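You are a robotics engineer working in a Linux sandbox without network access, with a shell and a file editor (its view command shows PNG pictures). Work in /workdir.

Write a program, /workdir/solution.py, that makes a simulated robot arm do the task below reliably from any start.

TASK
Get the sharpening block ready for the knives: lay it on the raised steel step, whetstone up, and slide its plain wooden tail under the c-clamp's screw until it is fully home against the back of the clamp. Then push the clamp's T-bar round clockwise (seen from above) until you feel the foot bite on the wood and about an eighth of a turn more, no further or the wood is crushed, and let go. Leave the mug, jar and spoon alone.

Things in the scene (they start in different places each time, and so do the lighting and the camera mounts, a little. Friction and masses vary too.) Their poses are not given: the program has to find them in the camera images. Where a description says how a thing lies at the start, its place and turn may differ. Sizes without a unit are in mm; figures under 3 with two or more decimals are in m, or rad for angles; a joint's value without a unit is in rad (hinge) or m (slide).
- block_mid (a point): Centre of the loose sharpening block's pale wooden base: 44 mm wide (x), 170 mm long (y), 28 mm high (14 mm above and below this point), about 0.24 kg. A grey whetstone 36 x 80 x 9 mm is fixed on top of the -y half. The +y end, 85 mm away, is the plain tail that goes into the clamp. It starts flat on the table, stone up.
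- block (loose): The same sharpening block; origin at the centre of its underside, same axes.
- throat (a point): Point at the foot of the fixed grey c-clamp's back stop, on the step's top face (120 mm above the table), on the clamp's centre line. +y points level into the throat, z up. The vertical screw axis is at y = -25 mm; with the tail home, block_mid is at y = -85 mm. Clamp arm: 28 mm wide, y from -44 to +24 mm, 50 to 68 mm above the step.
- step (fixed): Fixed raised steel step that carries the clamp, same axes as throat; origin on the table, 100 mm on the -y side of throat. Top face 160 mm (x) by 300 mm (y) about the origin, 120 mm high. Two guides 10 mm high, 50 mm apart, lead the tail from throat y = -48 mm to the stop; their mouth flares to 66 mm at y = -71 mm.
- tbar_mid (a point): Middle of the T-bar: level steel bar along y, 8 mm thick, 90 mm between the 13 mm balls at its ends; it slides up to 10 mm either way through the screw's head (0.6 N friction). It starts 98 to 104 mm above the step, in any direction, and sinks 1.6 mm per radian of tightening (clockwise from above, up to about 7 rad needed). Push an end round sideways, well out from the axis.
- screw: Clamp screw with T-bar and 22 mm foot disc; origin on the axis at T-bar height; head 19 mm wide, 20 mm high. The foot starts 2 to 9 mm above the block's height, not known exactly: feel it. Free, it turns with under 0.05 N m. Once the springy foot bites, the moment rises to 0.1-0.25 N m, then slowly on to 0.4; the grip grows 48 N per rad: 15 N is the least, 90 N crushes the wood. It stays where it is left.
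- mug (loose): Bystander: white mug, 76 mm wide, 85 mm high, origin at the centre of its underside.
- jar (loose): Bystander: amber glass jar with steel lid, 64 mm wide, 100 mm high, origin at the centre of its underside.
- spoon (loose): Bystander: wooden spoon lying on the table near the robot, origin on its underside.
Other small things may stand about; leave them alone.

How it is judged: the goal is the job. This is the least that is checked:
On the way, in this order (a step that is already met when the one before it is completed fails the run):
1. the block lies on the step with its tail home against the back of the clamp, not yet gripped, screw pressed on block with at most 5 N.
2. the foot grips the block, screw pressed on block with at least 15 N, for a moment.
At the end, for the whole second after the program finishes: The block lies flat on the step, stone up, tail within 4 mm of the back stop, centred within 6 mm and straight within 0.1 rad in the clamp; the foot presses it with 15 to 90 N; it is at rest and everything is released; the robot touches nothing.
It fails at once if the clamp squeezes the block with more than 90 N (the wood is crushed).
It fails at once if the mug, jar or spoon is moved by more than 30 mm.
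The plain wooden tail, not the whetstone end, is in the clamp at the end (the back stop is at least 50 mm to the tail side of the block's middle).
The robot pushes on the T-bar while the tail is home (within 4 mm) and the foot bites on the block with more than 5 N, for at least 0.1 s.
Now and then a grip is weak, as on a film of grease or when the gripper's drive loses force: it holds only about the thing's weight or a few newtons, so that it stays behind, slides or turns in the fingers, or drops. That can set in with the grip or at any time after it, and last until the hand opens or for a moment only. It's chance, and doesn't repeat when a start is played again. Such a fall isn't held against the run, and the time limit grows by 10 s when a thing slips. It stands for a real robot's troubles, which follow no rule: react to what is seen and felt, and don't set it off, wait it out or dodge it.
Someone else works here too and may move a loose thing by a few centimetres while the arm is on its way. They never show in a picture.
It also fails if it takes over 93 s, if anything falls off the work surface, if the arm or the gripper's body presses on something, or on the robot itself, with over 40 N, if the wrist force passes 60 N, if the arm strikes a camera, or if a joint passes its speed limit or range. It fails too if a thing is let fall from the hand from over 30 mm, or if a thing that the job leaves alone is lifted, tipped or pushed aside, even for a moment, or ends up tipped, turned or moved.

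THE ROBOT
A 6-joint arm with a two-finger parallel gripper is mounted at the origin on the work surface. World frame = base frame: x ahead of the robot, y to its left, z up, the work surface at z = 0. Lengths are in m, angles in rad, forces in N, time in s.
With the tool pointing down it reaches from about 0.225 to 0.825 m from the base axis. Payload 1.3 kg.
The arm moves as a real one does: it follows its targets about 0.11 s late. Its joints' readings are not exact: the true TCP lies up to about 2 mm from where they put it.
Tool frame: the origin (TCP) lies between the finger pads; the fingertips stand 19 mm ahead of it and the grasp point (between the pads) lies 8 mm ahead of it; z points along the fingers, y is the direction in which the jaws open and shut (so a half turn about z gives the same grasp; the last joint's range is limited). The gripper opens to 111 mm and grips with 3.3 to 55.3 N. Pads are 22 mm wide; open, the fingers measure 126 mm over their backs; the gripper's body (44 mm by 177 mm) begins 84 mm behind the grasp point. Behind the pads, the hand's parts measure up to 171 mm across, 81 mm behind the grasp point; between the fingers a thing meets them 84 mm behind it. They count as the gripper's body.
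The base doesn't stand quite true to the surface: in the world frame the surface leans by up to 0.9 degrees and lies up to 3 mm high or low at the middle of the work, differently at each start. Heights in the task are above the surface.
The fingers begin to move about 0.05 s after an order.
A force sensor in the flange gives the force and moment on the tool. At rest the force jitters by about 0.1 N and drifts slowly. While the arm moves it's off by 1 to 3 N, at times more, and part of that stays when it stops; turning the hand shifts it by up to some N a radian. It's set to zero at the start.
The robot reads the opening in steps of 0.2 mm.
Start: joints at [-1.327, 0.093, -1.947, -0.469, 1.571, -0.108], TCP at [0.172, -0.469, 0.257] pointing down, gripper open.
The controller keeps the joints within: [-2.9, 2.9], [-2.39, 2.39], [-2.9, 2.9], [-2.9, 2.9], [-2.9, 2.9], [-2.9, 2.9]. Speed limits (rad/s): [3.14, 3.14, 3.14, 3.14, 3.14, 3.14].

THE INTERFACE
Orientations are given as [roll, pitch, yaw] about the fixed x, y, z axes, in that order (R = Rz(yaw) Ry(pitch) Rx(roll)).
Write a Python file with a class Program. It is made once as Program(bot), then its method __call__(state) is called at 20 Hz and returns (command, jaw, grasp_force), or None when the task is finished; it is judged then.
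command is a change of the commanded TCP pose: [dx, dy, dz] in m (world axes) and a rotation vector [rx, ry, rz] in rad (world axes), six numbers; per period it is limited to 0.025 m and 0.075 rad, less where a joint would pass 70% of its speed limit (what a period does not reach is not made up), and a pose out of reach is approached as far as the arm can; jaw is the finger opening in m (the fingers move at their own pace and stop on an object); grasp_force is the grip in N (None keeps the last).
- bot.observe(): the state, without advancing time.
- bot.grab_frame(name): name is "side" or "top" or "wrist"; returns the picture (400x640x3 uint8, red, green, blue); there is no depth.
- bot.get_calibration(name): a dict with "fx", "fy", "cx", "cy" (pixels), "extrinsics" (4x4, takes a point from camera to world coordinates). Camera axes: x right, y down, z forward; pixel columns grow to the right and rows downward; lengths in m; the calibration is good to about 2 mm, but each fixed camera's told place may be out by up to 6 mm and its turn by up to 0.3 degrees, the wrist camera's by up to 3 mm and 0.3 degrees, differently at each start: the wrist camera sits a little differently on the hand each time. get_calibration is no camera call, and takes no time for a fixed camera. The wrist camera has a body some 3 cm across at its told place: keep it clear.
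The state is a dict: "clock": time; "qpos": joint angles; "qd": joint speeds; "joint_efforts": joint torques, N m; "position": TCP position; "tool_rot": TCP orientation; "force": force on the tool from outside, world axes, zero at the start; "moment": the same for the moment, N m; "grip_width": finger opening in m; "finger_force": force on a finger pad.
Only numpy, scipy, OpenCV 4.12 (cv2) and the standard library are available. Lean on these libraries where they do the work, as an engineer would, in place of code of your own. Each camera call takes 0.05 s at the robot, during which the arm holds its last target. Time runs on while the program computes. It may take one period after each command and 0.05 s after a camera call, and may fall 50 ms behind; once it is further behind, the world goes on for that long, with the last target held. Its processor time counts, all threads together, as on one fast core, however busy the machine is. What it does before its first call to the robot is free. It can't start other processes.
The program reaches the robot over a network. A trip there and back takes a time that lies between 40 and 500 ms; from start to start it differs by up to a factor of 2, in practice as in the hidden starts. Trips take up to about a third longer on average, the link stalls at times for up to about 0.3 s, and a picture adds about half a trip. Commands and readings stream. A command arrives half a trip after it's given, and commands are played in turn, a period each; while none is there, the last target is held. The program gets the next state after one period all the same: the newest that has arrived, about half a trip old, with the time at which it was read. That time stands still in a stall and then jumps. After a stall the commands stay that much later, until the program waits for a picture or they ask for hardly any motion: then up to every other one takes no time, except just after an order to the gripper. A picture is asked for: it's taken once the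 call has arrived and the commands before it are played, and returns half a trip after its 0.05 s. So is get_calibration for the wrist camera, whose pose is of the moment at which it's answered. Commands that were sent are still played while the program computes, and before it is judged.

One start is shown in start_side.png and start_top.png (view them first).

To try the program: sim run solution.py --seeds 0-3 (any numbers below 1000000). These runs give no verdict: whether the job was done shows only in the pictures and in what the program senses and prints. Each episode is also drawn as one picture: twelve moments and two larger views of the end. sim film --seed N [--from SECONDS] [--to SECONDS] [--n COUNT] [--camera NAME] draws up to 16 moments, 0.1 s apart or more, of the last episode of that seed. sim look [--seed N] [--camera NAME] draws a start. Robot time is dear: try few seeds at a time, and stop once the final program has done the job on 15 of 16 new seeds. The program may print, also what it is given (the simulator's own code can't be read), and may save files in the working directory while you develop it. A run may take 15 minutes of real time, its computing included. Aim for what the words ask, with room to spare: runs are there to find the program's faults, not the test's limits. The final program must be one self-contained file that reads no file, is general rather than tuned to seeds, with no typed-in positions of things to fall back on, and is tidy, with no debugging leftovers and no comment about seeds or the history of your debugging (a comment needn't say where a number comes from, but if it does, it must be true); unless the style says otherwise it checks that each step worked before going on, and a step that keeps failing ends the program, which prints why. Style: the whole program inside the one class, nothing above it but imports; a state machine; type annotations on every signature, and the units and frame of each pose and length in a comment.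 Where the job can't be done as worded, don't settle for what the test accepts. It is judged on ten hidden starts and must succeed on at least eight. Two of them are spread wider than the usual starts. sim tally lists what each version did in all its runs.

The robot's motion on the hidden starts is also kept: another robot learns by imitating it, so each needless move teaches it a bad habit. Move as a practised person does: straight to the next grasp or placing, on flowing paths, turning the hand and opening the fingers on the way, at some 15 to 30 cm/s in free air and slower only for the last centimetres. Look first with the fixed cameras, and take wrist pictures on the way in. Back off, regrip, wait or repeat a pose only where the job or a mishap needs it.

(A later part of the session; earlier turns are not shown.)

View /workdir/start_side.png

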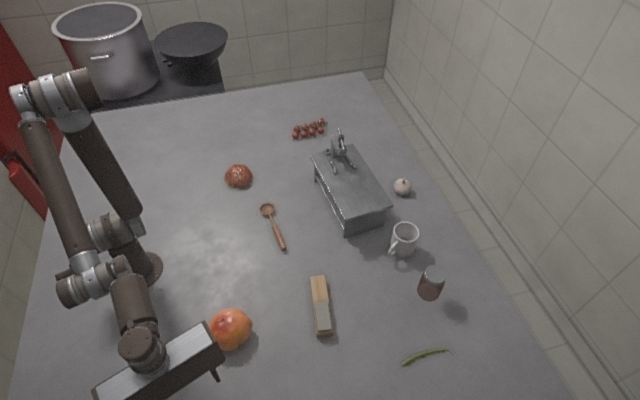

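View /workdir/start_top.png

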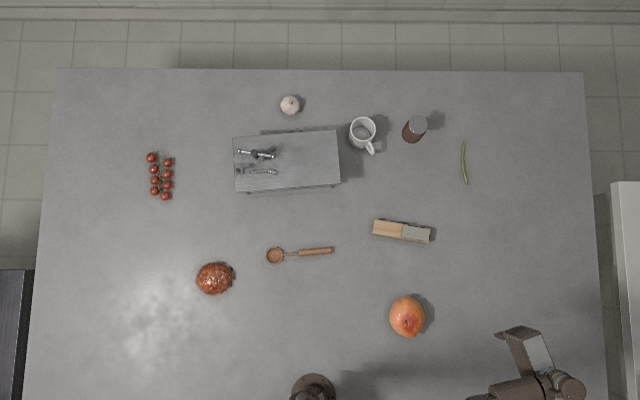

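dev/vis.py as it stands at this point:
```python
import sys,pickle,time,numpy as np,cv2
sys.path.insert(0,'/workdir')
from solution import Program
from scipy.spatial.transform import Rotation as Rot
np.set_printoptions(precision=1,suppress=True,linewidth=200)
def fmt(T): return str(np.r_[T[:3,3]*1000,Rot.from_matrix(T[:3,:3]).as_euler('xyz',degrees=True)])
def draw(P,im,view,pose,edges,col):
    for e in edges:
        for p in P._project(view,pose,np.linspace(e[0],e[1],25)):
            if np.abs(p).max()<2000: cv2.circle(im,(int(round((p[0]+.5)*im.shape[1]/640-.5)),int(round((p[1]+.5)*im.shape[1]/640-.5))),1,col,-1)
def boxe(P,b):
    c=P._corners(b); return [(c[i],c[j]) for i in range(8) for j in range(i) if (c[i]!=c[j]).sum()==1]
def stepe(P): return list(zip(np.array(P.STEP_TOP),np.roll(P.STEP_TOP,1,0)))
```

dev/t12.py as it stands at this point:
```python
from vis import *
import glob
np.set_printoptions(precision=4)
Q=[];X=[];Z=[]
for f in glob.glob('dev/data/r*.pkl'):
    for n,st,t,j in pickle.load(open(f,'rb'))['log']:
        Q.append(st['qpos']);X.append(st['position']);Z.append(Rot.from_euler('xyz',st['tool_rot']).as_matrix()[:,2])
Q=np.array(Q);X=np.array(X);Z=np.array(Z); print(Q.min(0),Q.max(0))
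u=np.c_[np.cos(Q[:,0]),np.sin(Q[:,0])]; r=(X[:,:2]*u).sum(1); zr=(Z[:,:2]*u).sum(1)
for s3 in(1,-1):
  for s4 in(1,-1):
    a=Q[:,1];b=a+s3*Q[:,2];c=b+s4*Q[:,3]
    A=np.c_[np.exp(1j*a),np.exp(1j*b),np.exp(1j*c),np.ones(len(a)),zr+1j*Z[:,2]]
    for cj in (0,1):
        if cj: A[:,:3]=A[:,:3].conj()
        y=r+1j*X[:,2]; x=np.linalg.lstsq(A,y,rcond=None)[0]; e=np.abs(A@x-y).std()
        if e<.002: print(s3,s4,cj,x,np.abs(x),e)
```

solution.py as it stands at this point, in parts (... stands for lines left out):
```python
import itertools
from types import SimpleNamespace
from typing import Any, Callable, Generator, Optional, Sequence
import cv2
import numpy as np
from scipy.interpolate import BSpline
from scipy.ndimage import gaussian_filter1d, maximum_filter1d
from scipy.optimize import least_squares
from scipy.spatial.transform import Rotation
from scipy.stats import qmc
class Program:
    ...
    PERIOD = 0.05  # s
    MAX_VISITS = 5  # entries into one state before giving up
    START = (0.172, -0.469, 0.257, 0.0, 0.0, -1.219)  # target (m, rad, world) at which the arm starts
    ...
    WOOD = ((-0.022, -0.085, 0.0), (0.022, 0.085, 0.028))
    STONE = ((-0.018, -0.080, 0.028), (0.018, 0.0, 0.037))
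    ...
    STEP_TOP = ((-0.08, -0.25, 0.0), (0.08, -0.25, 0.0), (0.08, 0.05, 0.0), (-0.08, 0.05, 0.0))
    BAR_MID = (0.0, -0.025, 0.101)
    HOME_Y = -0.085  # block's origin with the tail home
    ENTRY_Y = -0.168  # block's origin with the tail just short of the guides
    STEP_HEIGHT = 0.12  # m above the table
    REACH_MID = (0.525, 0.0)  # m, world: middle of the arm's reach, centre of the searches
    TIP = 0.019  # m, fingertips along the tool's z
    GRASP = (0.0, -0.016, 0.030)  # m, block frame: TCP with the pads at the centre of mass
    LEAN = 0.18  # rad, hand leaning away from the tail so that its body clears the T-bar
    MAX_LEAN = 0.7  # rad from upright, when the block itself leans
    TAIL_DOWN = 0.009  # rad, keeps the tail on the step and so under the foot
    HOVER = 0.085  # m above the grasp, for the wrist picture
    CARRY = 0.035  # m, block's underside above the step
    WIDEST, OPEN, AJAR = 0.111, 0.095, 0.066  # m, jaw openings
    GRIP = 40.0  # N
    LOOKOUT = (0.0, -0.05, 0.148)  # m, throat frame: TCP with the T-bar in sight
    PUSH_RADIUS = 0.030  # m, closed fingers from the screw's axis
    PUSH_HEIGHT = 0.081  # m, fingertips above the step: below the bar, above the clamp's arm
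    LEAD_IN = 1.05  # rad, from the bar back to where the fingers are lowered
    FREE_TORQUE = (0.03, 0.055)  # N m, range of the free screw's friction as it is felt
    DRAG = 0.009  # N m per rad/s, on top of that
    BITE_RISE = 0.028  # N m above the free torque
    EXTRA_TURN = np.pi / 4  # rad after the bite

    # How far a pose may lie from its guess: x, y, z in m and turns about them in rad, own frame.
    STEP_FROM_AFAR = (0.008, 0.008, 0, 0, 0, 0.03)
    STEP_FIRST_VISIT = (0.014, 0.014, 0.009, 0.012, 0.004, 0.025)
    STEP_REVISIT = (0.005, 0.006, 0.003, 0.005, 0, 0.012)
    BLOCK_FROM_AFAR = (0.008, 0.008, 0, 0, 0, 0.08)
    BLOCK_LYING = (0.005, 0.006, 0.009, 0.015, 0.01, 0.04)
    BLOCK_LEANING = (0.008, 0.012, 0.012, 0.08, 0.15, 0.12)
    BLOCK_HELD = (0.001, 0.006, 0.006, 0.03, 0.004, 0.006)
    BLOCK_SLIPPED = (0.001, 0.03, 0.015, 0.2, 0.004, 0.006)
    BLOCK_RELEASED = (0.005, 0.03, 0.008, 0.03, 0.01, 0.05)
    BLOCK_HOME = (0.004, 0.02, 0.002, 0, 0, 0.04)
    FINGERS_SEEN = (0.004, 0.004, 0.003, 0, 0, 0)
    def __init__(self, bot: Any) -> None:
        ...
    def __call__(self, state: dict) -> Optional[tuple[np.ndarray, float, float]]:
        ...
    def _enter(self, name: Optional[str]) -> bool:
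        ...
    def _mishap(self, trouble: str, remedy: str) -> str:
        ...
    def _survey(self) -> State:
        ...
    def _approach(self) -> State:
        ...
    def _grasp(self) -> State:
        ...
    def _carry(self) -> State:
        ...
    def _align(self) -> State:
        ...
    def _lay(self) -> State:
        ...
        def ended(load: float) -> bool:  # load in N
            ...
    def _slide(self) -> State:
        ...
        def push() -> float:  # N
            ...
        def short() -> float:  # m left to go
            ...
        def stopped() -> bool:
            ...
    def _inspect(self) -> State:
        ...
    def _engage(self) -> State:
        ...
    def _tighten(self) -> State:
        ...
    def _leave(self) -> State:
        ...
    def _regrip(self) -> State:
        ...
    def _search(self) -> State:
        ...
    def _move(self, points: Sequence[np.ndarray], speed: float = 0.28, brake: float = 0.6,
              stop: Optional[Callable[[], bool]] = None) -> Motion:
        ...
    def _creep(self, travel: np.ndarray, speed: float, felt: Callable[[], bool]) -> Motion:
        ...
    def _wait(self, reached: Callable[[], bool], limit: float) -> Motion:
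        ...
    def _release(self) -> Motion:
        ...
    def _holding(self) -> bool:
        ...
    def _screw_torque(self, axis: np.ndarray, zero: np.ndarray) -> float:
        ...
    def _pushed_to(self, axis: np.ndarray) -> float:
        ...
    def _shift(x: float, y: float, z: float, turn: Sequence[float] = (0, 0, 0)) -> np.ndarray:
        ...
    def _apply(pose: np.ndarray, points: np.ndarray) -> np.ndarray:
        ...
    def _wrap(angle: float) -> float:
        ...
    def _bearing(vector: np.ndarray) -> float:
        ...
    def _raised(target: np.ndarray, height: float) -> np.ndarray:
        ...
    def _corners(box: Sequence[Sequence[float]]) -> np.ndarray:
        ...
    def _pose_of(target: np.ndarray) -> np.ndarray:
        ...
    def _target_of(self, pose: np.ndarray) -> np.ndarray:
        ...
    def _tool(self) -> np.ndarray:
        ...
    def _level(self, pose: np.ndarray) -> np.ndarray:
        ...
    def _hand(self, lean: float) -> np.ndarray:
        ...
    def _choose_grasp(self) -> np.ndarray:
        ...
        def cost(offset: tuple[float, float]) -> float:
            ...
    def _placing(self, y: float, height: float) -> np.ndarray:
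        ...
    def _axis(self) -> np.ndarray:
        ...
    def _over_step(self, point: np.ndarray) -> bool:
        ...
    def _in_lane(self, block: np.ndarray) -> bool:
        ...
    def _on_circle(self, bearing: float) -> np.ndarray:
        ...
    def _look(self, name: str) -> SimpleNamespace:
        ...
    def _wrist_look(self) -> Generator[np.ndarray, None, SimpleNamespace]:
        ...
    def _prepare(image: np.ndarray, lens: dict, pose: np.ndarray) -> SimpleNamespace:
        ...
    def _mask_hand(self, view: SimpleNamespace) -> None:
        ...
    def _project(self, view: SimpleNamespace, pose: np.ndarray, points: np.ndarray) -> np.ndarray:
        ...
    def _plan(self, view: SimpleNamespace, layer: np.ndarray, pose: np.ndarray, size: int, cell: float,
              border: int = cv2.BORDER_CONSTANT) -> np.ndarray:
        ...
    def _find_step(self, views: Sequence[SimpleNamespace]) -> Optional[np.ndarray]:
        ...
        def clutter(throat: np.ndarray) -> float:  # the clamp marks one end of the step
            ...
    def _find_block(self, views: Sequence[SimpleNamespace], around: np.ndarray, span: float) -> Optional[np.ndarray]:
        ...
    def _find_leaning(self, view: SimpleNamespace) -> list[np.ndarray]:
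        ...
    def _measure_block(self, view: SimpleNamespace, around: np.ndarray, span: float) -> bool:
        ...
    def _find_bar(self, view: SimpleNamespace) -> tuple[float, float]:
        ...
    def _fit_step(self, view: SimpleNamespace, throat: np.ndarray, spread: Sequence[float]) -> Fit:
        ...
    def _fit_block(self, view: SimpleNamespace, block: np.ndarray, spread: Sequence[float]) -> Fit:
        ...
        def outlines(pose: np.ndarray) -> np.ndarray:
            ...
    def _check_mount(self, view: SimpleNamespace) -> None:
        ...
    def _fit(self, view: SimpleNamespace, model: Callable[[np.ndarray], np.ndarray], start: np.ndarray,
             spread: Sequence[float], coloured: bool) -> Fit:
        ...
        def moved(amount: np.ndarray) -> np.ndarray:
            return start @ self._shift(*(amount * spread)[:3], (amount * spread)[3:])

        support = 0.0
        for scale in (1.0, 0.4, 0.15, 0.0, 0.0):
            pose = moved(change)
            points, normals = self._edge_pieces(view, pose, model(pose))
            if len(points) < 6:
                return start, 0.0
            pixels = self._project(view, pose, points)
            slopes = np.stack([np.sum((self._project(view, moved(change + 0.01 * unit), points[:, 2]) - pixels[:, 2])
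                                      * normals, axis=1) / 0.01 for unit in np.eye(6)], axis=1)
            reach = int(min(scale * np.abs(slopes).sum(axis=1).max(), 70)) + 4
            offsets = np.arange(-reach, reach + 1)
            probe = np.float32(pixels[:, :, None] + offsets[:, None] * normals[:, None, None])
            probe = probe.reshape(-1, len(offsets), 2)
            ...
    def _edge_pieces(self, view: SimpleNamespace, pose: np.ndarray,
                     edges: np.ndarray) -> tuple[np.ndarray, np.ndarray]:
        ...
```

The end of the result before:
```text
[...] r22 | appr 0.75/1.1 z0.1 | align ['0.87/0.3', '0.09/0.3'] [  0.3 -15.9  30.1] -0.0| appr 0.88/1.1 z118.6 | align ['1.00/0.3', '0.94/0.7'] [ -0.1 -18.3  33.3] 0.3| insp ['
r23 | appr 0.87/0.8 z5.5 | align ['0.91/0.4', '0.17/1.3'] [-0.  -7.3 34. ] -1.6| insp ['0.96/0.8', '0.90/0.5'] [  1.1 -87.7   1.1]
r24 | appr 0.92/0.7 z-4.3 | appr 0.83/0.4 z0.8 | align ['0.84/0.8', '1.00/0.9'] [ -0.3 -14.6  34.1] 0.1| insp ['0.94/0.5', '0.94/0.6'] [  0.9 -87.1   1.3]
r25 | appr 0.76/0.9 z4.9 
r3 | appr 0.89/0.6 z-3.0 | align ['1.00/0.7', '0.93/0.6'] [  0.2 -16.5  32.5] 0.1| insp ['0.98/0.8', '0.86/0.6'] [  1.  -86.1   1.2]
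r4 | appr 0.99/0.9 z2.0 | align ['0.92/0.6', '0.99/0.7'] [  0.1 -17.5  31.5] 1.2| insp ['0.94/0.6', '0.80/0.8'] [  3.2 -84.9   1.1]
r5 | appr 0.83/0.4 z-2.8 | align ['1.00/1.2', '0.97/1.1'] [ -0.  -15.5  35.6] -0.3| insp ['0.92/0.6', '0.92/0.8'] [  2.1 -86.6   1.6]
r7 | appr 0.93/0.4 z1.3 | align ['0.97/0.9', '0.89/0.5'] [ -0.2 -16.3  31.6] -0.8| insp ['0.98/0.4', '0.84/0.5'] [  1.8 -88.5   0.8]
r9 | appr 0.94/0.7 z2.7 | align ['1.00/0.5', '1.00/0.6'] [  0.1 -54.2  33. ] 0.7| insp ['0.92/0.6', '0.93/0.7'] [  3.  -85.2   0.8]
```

```bash
cd /workdir; cat > dev/t14.py <<'E'
from vis import *
import glob
from scipy.ndimage import gaussian_filter1d
P=Program(None)
def view(p):
    v=P._prepare(p['image'],p['lens'],p['pose']); P.state=p['state'];P.mount=np.linalg.inv(P._tool())@p['pose']; P._mask_hand(v); return v
E={'tail':((-.015,.085,.028),(.015,.085,.028)),'stoneF':((-.012,0,.037),(.012,0,.037)),'stoneB':((-.012,-.08,.028),(.012,-.08,.028)),'back':((-.015,-.085,0),(.015,-.085,0)),
 'L':((-.022,.02,.028),(-.022,.07,.028)),'R':((.022,.02,.028),(.022,.07,.028))}
R=[];ims=[]
for f in sorted(glob.glob('dev/data/r*.pkl')):
    p=pickle.load(open(f,'rb'))['pics'][2]; v=view(p); P.throat=p['throat']; P._measure_block(v,p['block'][:2,3],.33); b,su=P._fit_block(v,P.block,P.BLOCK_LYING); r=[]
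    for k,e in E.items():
        d=np.array([1,0,0] if k in'LR' else [0,1,0]); off=np.arange(-3,3.01,.1)
        pts=np.linspace(*e,20)[:,None]+off[:,None]*d*.001; L=cv2.remap(v.tint,np.float32(P._project(v,b,pts)),None,cv2.INTER_LINEAR).mean(0); r.append(off[np.abs(gaussian_filter1d(L,5,order=1)).argmax()])
    R.append(r); print(f,r and np.array(r),'%.2f'%su)
    if f[9:-4] in('r22','r25'):
        big=cv2.resize(p['image'],None,fx=3.5,fy=3.5,interpolation=cv2.INTER_CUBIC); t=cv2.resize(np.uint8(np.clip(v.tint*170+60,0,255)),None,fx=3.5,fy=3.5)[...,None].repeat(3,2)
        for bx in(P.WOOD,P.STONE): draw(P,big,v,b,boxe(P,bx),(0,255,0))
        c=int(P._project(v,b,np.zeros(3))[0]*3.5); ims+=[big[300:1250,c-200:c+200],t[300:1250,c-200:c+200]]
print(list(E),np.median(R,0)); cv2.imwrite('dev/t.png',np.hstack(ims)[...,::-1])
E
python3 dev/t14.py; grep -c "def " solution.py; grep "def " solution.py | sort | uniq -d
```

View /workdir/dev/t.png

```text
dev/data/r0.pkl [ 0.  -1.   0.4 -0.3 -0.9  0.8] 0.94
dev/data/r1.pkl [ 0.3 -0.7  0.4 -0.4 -1.5  0.6] 0.92
dev/data/r13.pkl [-0.7 -0.9  0.  -0.5 -1.1  0.8] 0.99
dev/data/r14.pkl [ 0.6 -0.4  0.6 -0.5 -0.9  1.2] 0.98
dev/data/r2.pkl [-0.3 -1.5  0.2 -0.4 -1.5  0.4] 0.88
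dev/data/r20.pkl [ 0.  -1.6  0.6 -0.3 -1.6  0.5] 0.99
dev/data/r21.pkl [-0.6  0.4  0.3 -0.8 -1.   0.9] 0.91
dev/data/r22.pkl [-0.4 -1.5  0.  -0.1 -1.4  0.5] 0.75
dev/data/r23.pkl [ 0.2 -2.   0.5 -0.3 -1.3  0.4] 0.86
dev/data/r24.pkl [-0.8 -0.6  0.1 -0.4 -0.4  0.1] 1.00
dev/data/r25.pkl [-0.2 -0.4  0.3 -0.4 -1.6  0.5] 0.77
dev/data/r3.pkl [-0.2 -0.9  0.2 -0.7  0.   2. ] 0.97
dev/data/r4.pkl [ 0.  -0.4  0.3 -0.1 -0.9  0.1] 0.99
dev/data/r5.pkl [-0.2 -1.3  0.1 -0.4 -2.  -0.1] 0.89
dev/data/r7.pkl [-0.2 -1.9  0.4 -0.5 -0.6  1. ] 0.87
dev/data/r9.pkl [-2.  -1.5  0.4 -0.2  0.  -0.2] 0.92
['tail', 'stoneF', 'stoneB', 'back', 'L', 'R'] [-0.2 -0.9  0.3 -0.4 -1.   0.5]
65
```

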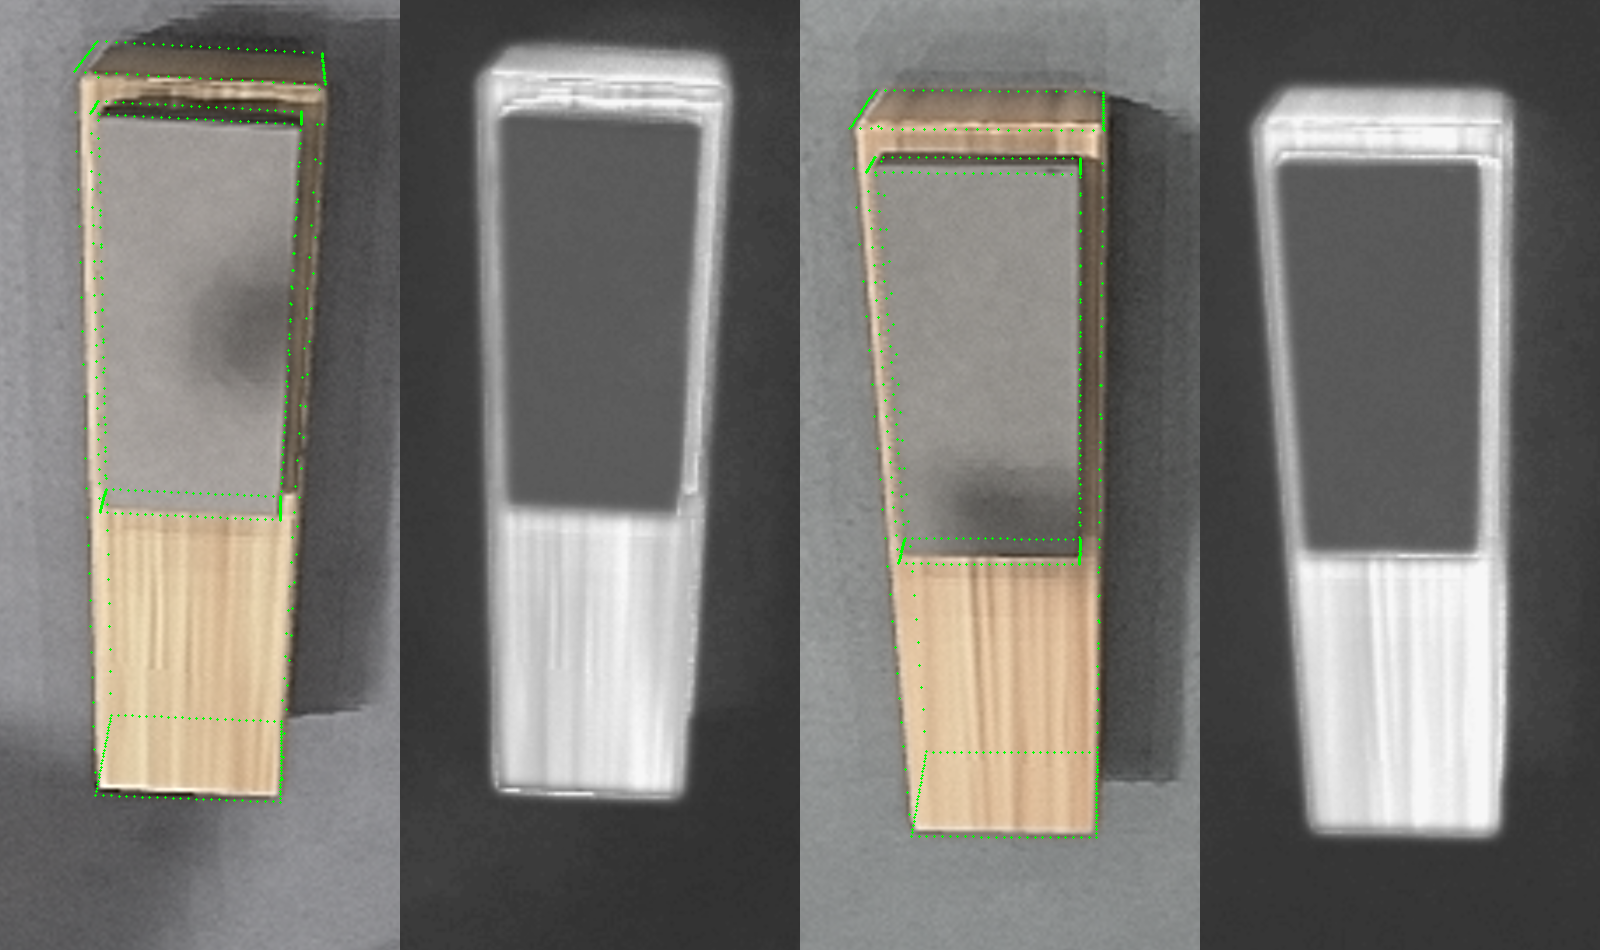

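```bash
cd /workdir; python3 - <<'E'
s=open('solution.py').read()
a='''            probe = np.float32(pixels[:, :, None] + offsets[:, None] * normals[:, None, None])
'''
assert a in s
s=s.replace(a,'''            across = offsets - self.COLOUR_BLEED * coloured
            probe = np.float32(pixels[:, :, None] + across[:, None] * normals[:, None, None])
''')
s=s.replace("    # How far a pose may lie","    COLOUR_BLEED = 0.8  # pixels by which the wood's colour spreads past its edges\n\n    # How far a pose may lie")
open('solution.py','w').write(s)
E
cat > dev/t15.py <<'E'
from vis import *
import glob
P=Program(None)
def view(p):
    v=P._prepare(p['image'],p['lens'],p['pose']); P.state=p['state'];P.mount=np.linalg.inv(P._tool())@p['pose']; P._mask_hand(v); return v
D=[pickle.load(open(f,'rb')) for f in sorted(glob.glob('dev/data/r*.pkl')) if f[9:-4] not in('r25','r23','r22','r5','r7','r20','r21','r24')]
np.set_printoptions(precision=2)
for bl in (0,.5,.8,1.1):
  P.COLOUR_BLEED=bl; R=[]
  for d in D:
    p=d['pics'][2]; v=view(p); P.throat=p['throat']; P._measure_block(v,p['block'][:2,3],.33); b,su=P._fit_block(v,P.block,P.BLOCK_LYING)
    tz=[st['position'][2] for n,st,t,j in d['log'] if n=='carry'][0]
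    a=[p for p in d['pics'] if p['name']=='align'][0]; v=view(a); h,su2=P._fit_block(v,P._tool()@a['held'],P.BLOCK_HELD); g=np.linalg.inv(h)@P._tool()
    ta,_=P._fit_step(v,a['throat'],P.STEP_FIRST_VISIT); ta=P._level(ta@P._shift(0,-.168,0))@P._shift(0,.168,0)
    i=[p for p in d['pics'] if p['name']=='inspect'][0]
    P.state=[st for n,st,t,j in d['log'] if n=='slide' and st['clock']<i['state']['clock']][-1]; felt=np.linalg.inv(ta)@P._tool()@np.linalg.inv(g)
    v=view(i); ti,_=P._fit_step(v,i['throat'],P.STEP_REVISIT); bb,su3=P._fit_block(v,ti@P._shift(0,-.085,0),P.BLOCK_HOME)
    R.append([su,su2,su3,(g[2,3]-(tz-b[2,3]))*1000,*felt[:3,3]*1000,*(np.linalg.inv(ti)@bb)[:3,3]*1000])
  print(bl,np.mean(R,0),np.std(R,0))
E
python3 dev/t15.py
```

```text
0 [  0.95   0.97   0.87   0.43   1.35 -85.29  -0.55   2.41 -86.12   1.17] [0.04 0.03 0.05 1.89 0.82 0.44 1.06 0.75 0.71 0.45]
0.5 [  0.99   0.96   0.92  -0.16   1.22 -84.95  -0.51   2.33 -86.05   1.33] [0.01 0.04 0.03 1.41 0.91 0.42 0.76 0.81 0.74 0.67]
0.8 [  0.98   0.96   0.94  -0.6    1.13 -84.76  -0.44   2.33 -85.93   1.26] [0.03 0.04 0.02 1.68 0.94 0.46 0.76 0.85 0.77 0.86]
1.1 [  0.99   0.96   0.9   -1.61   1.   -84.64   0.     2.37 -85.74   0.98] [0.02 0.03 0.04 1.86 0.96 0.57 1.1  0.9  0.76 0.92]
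```

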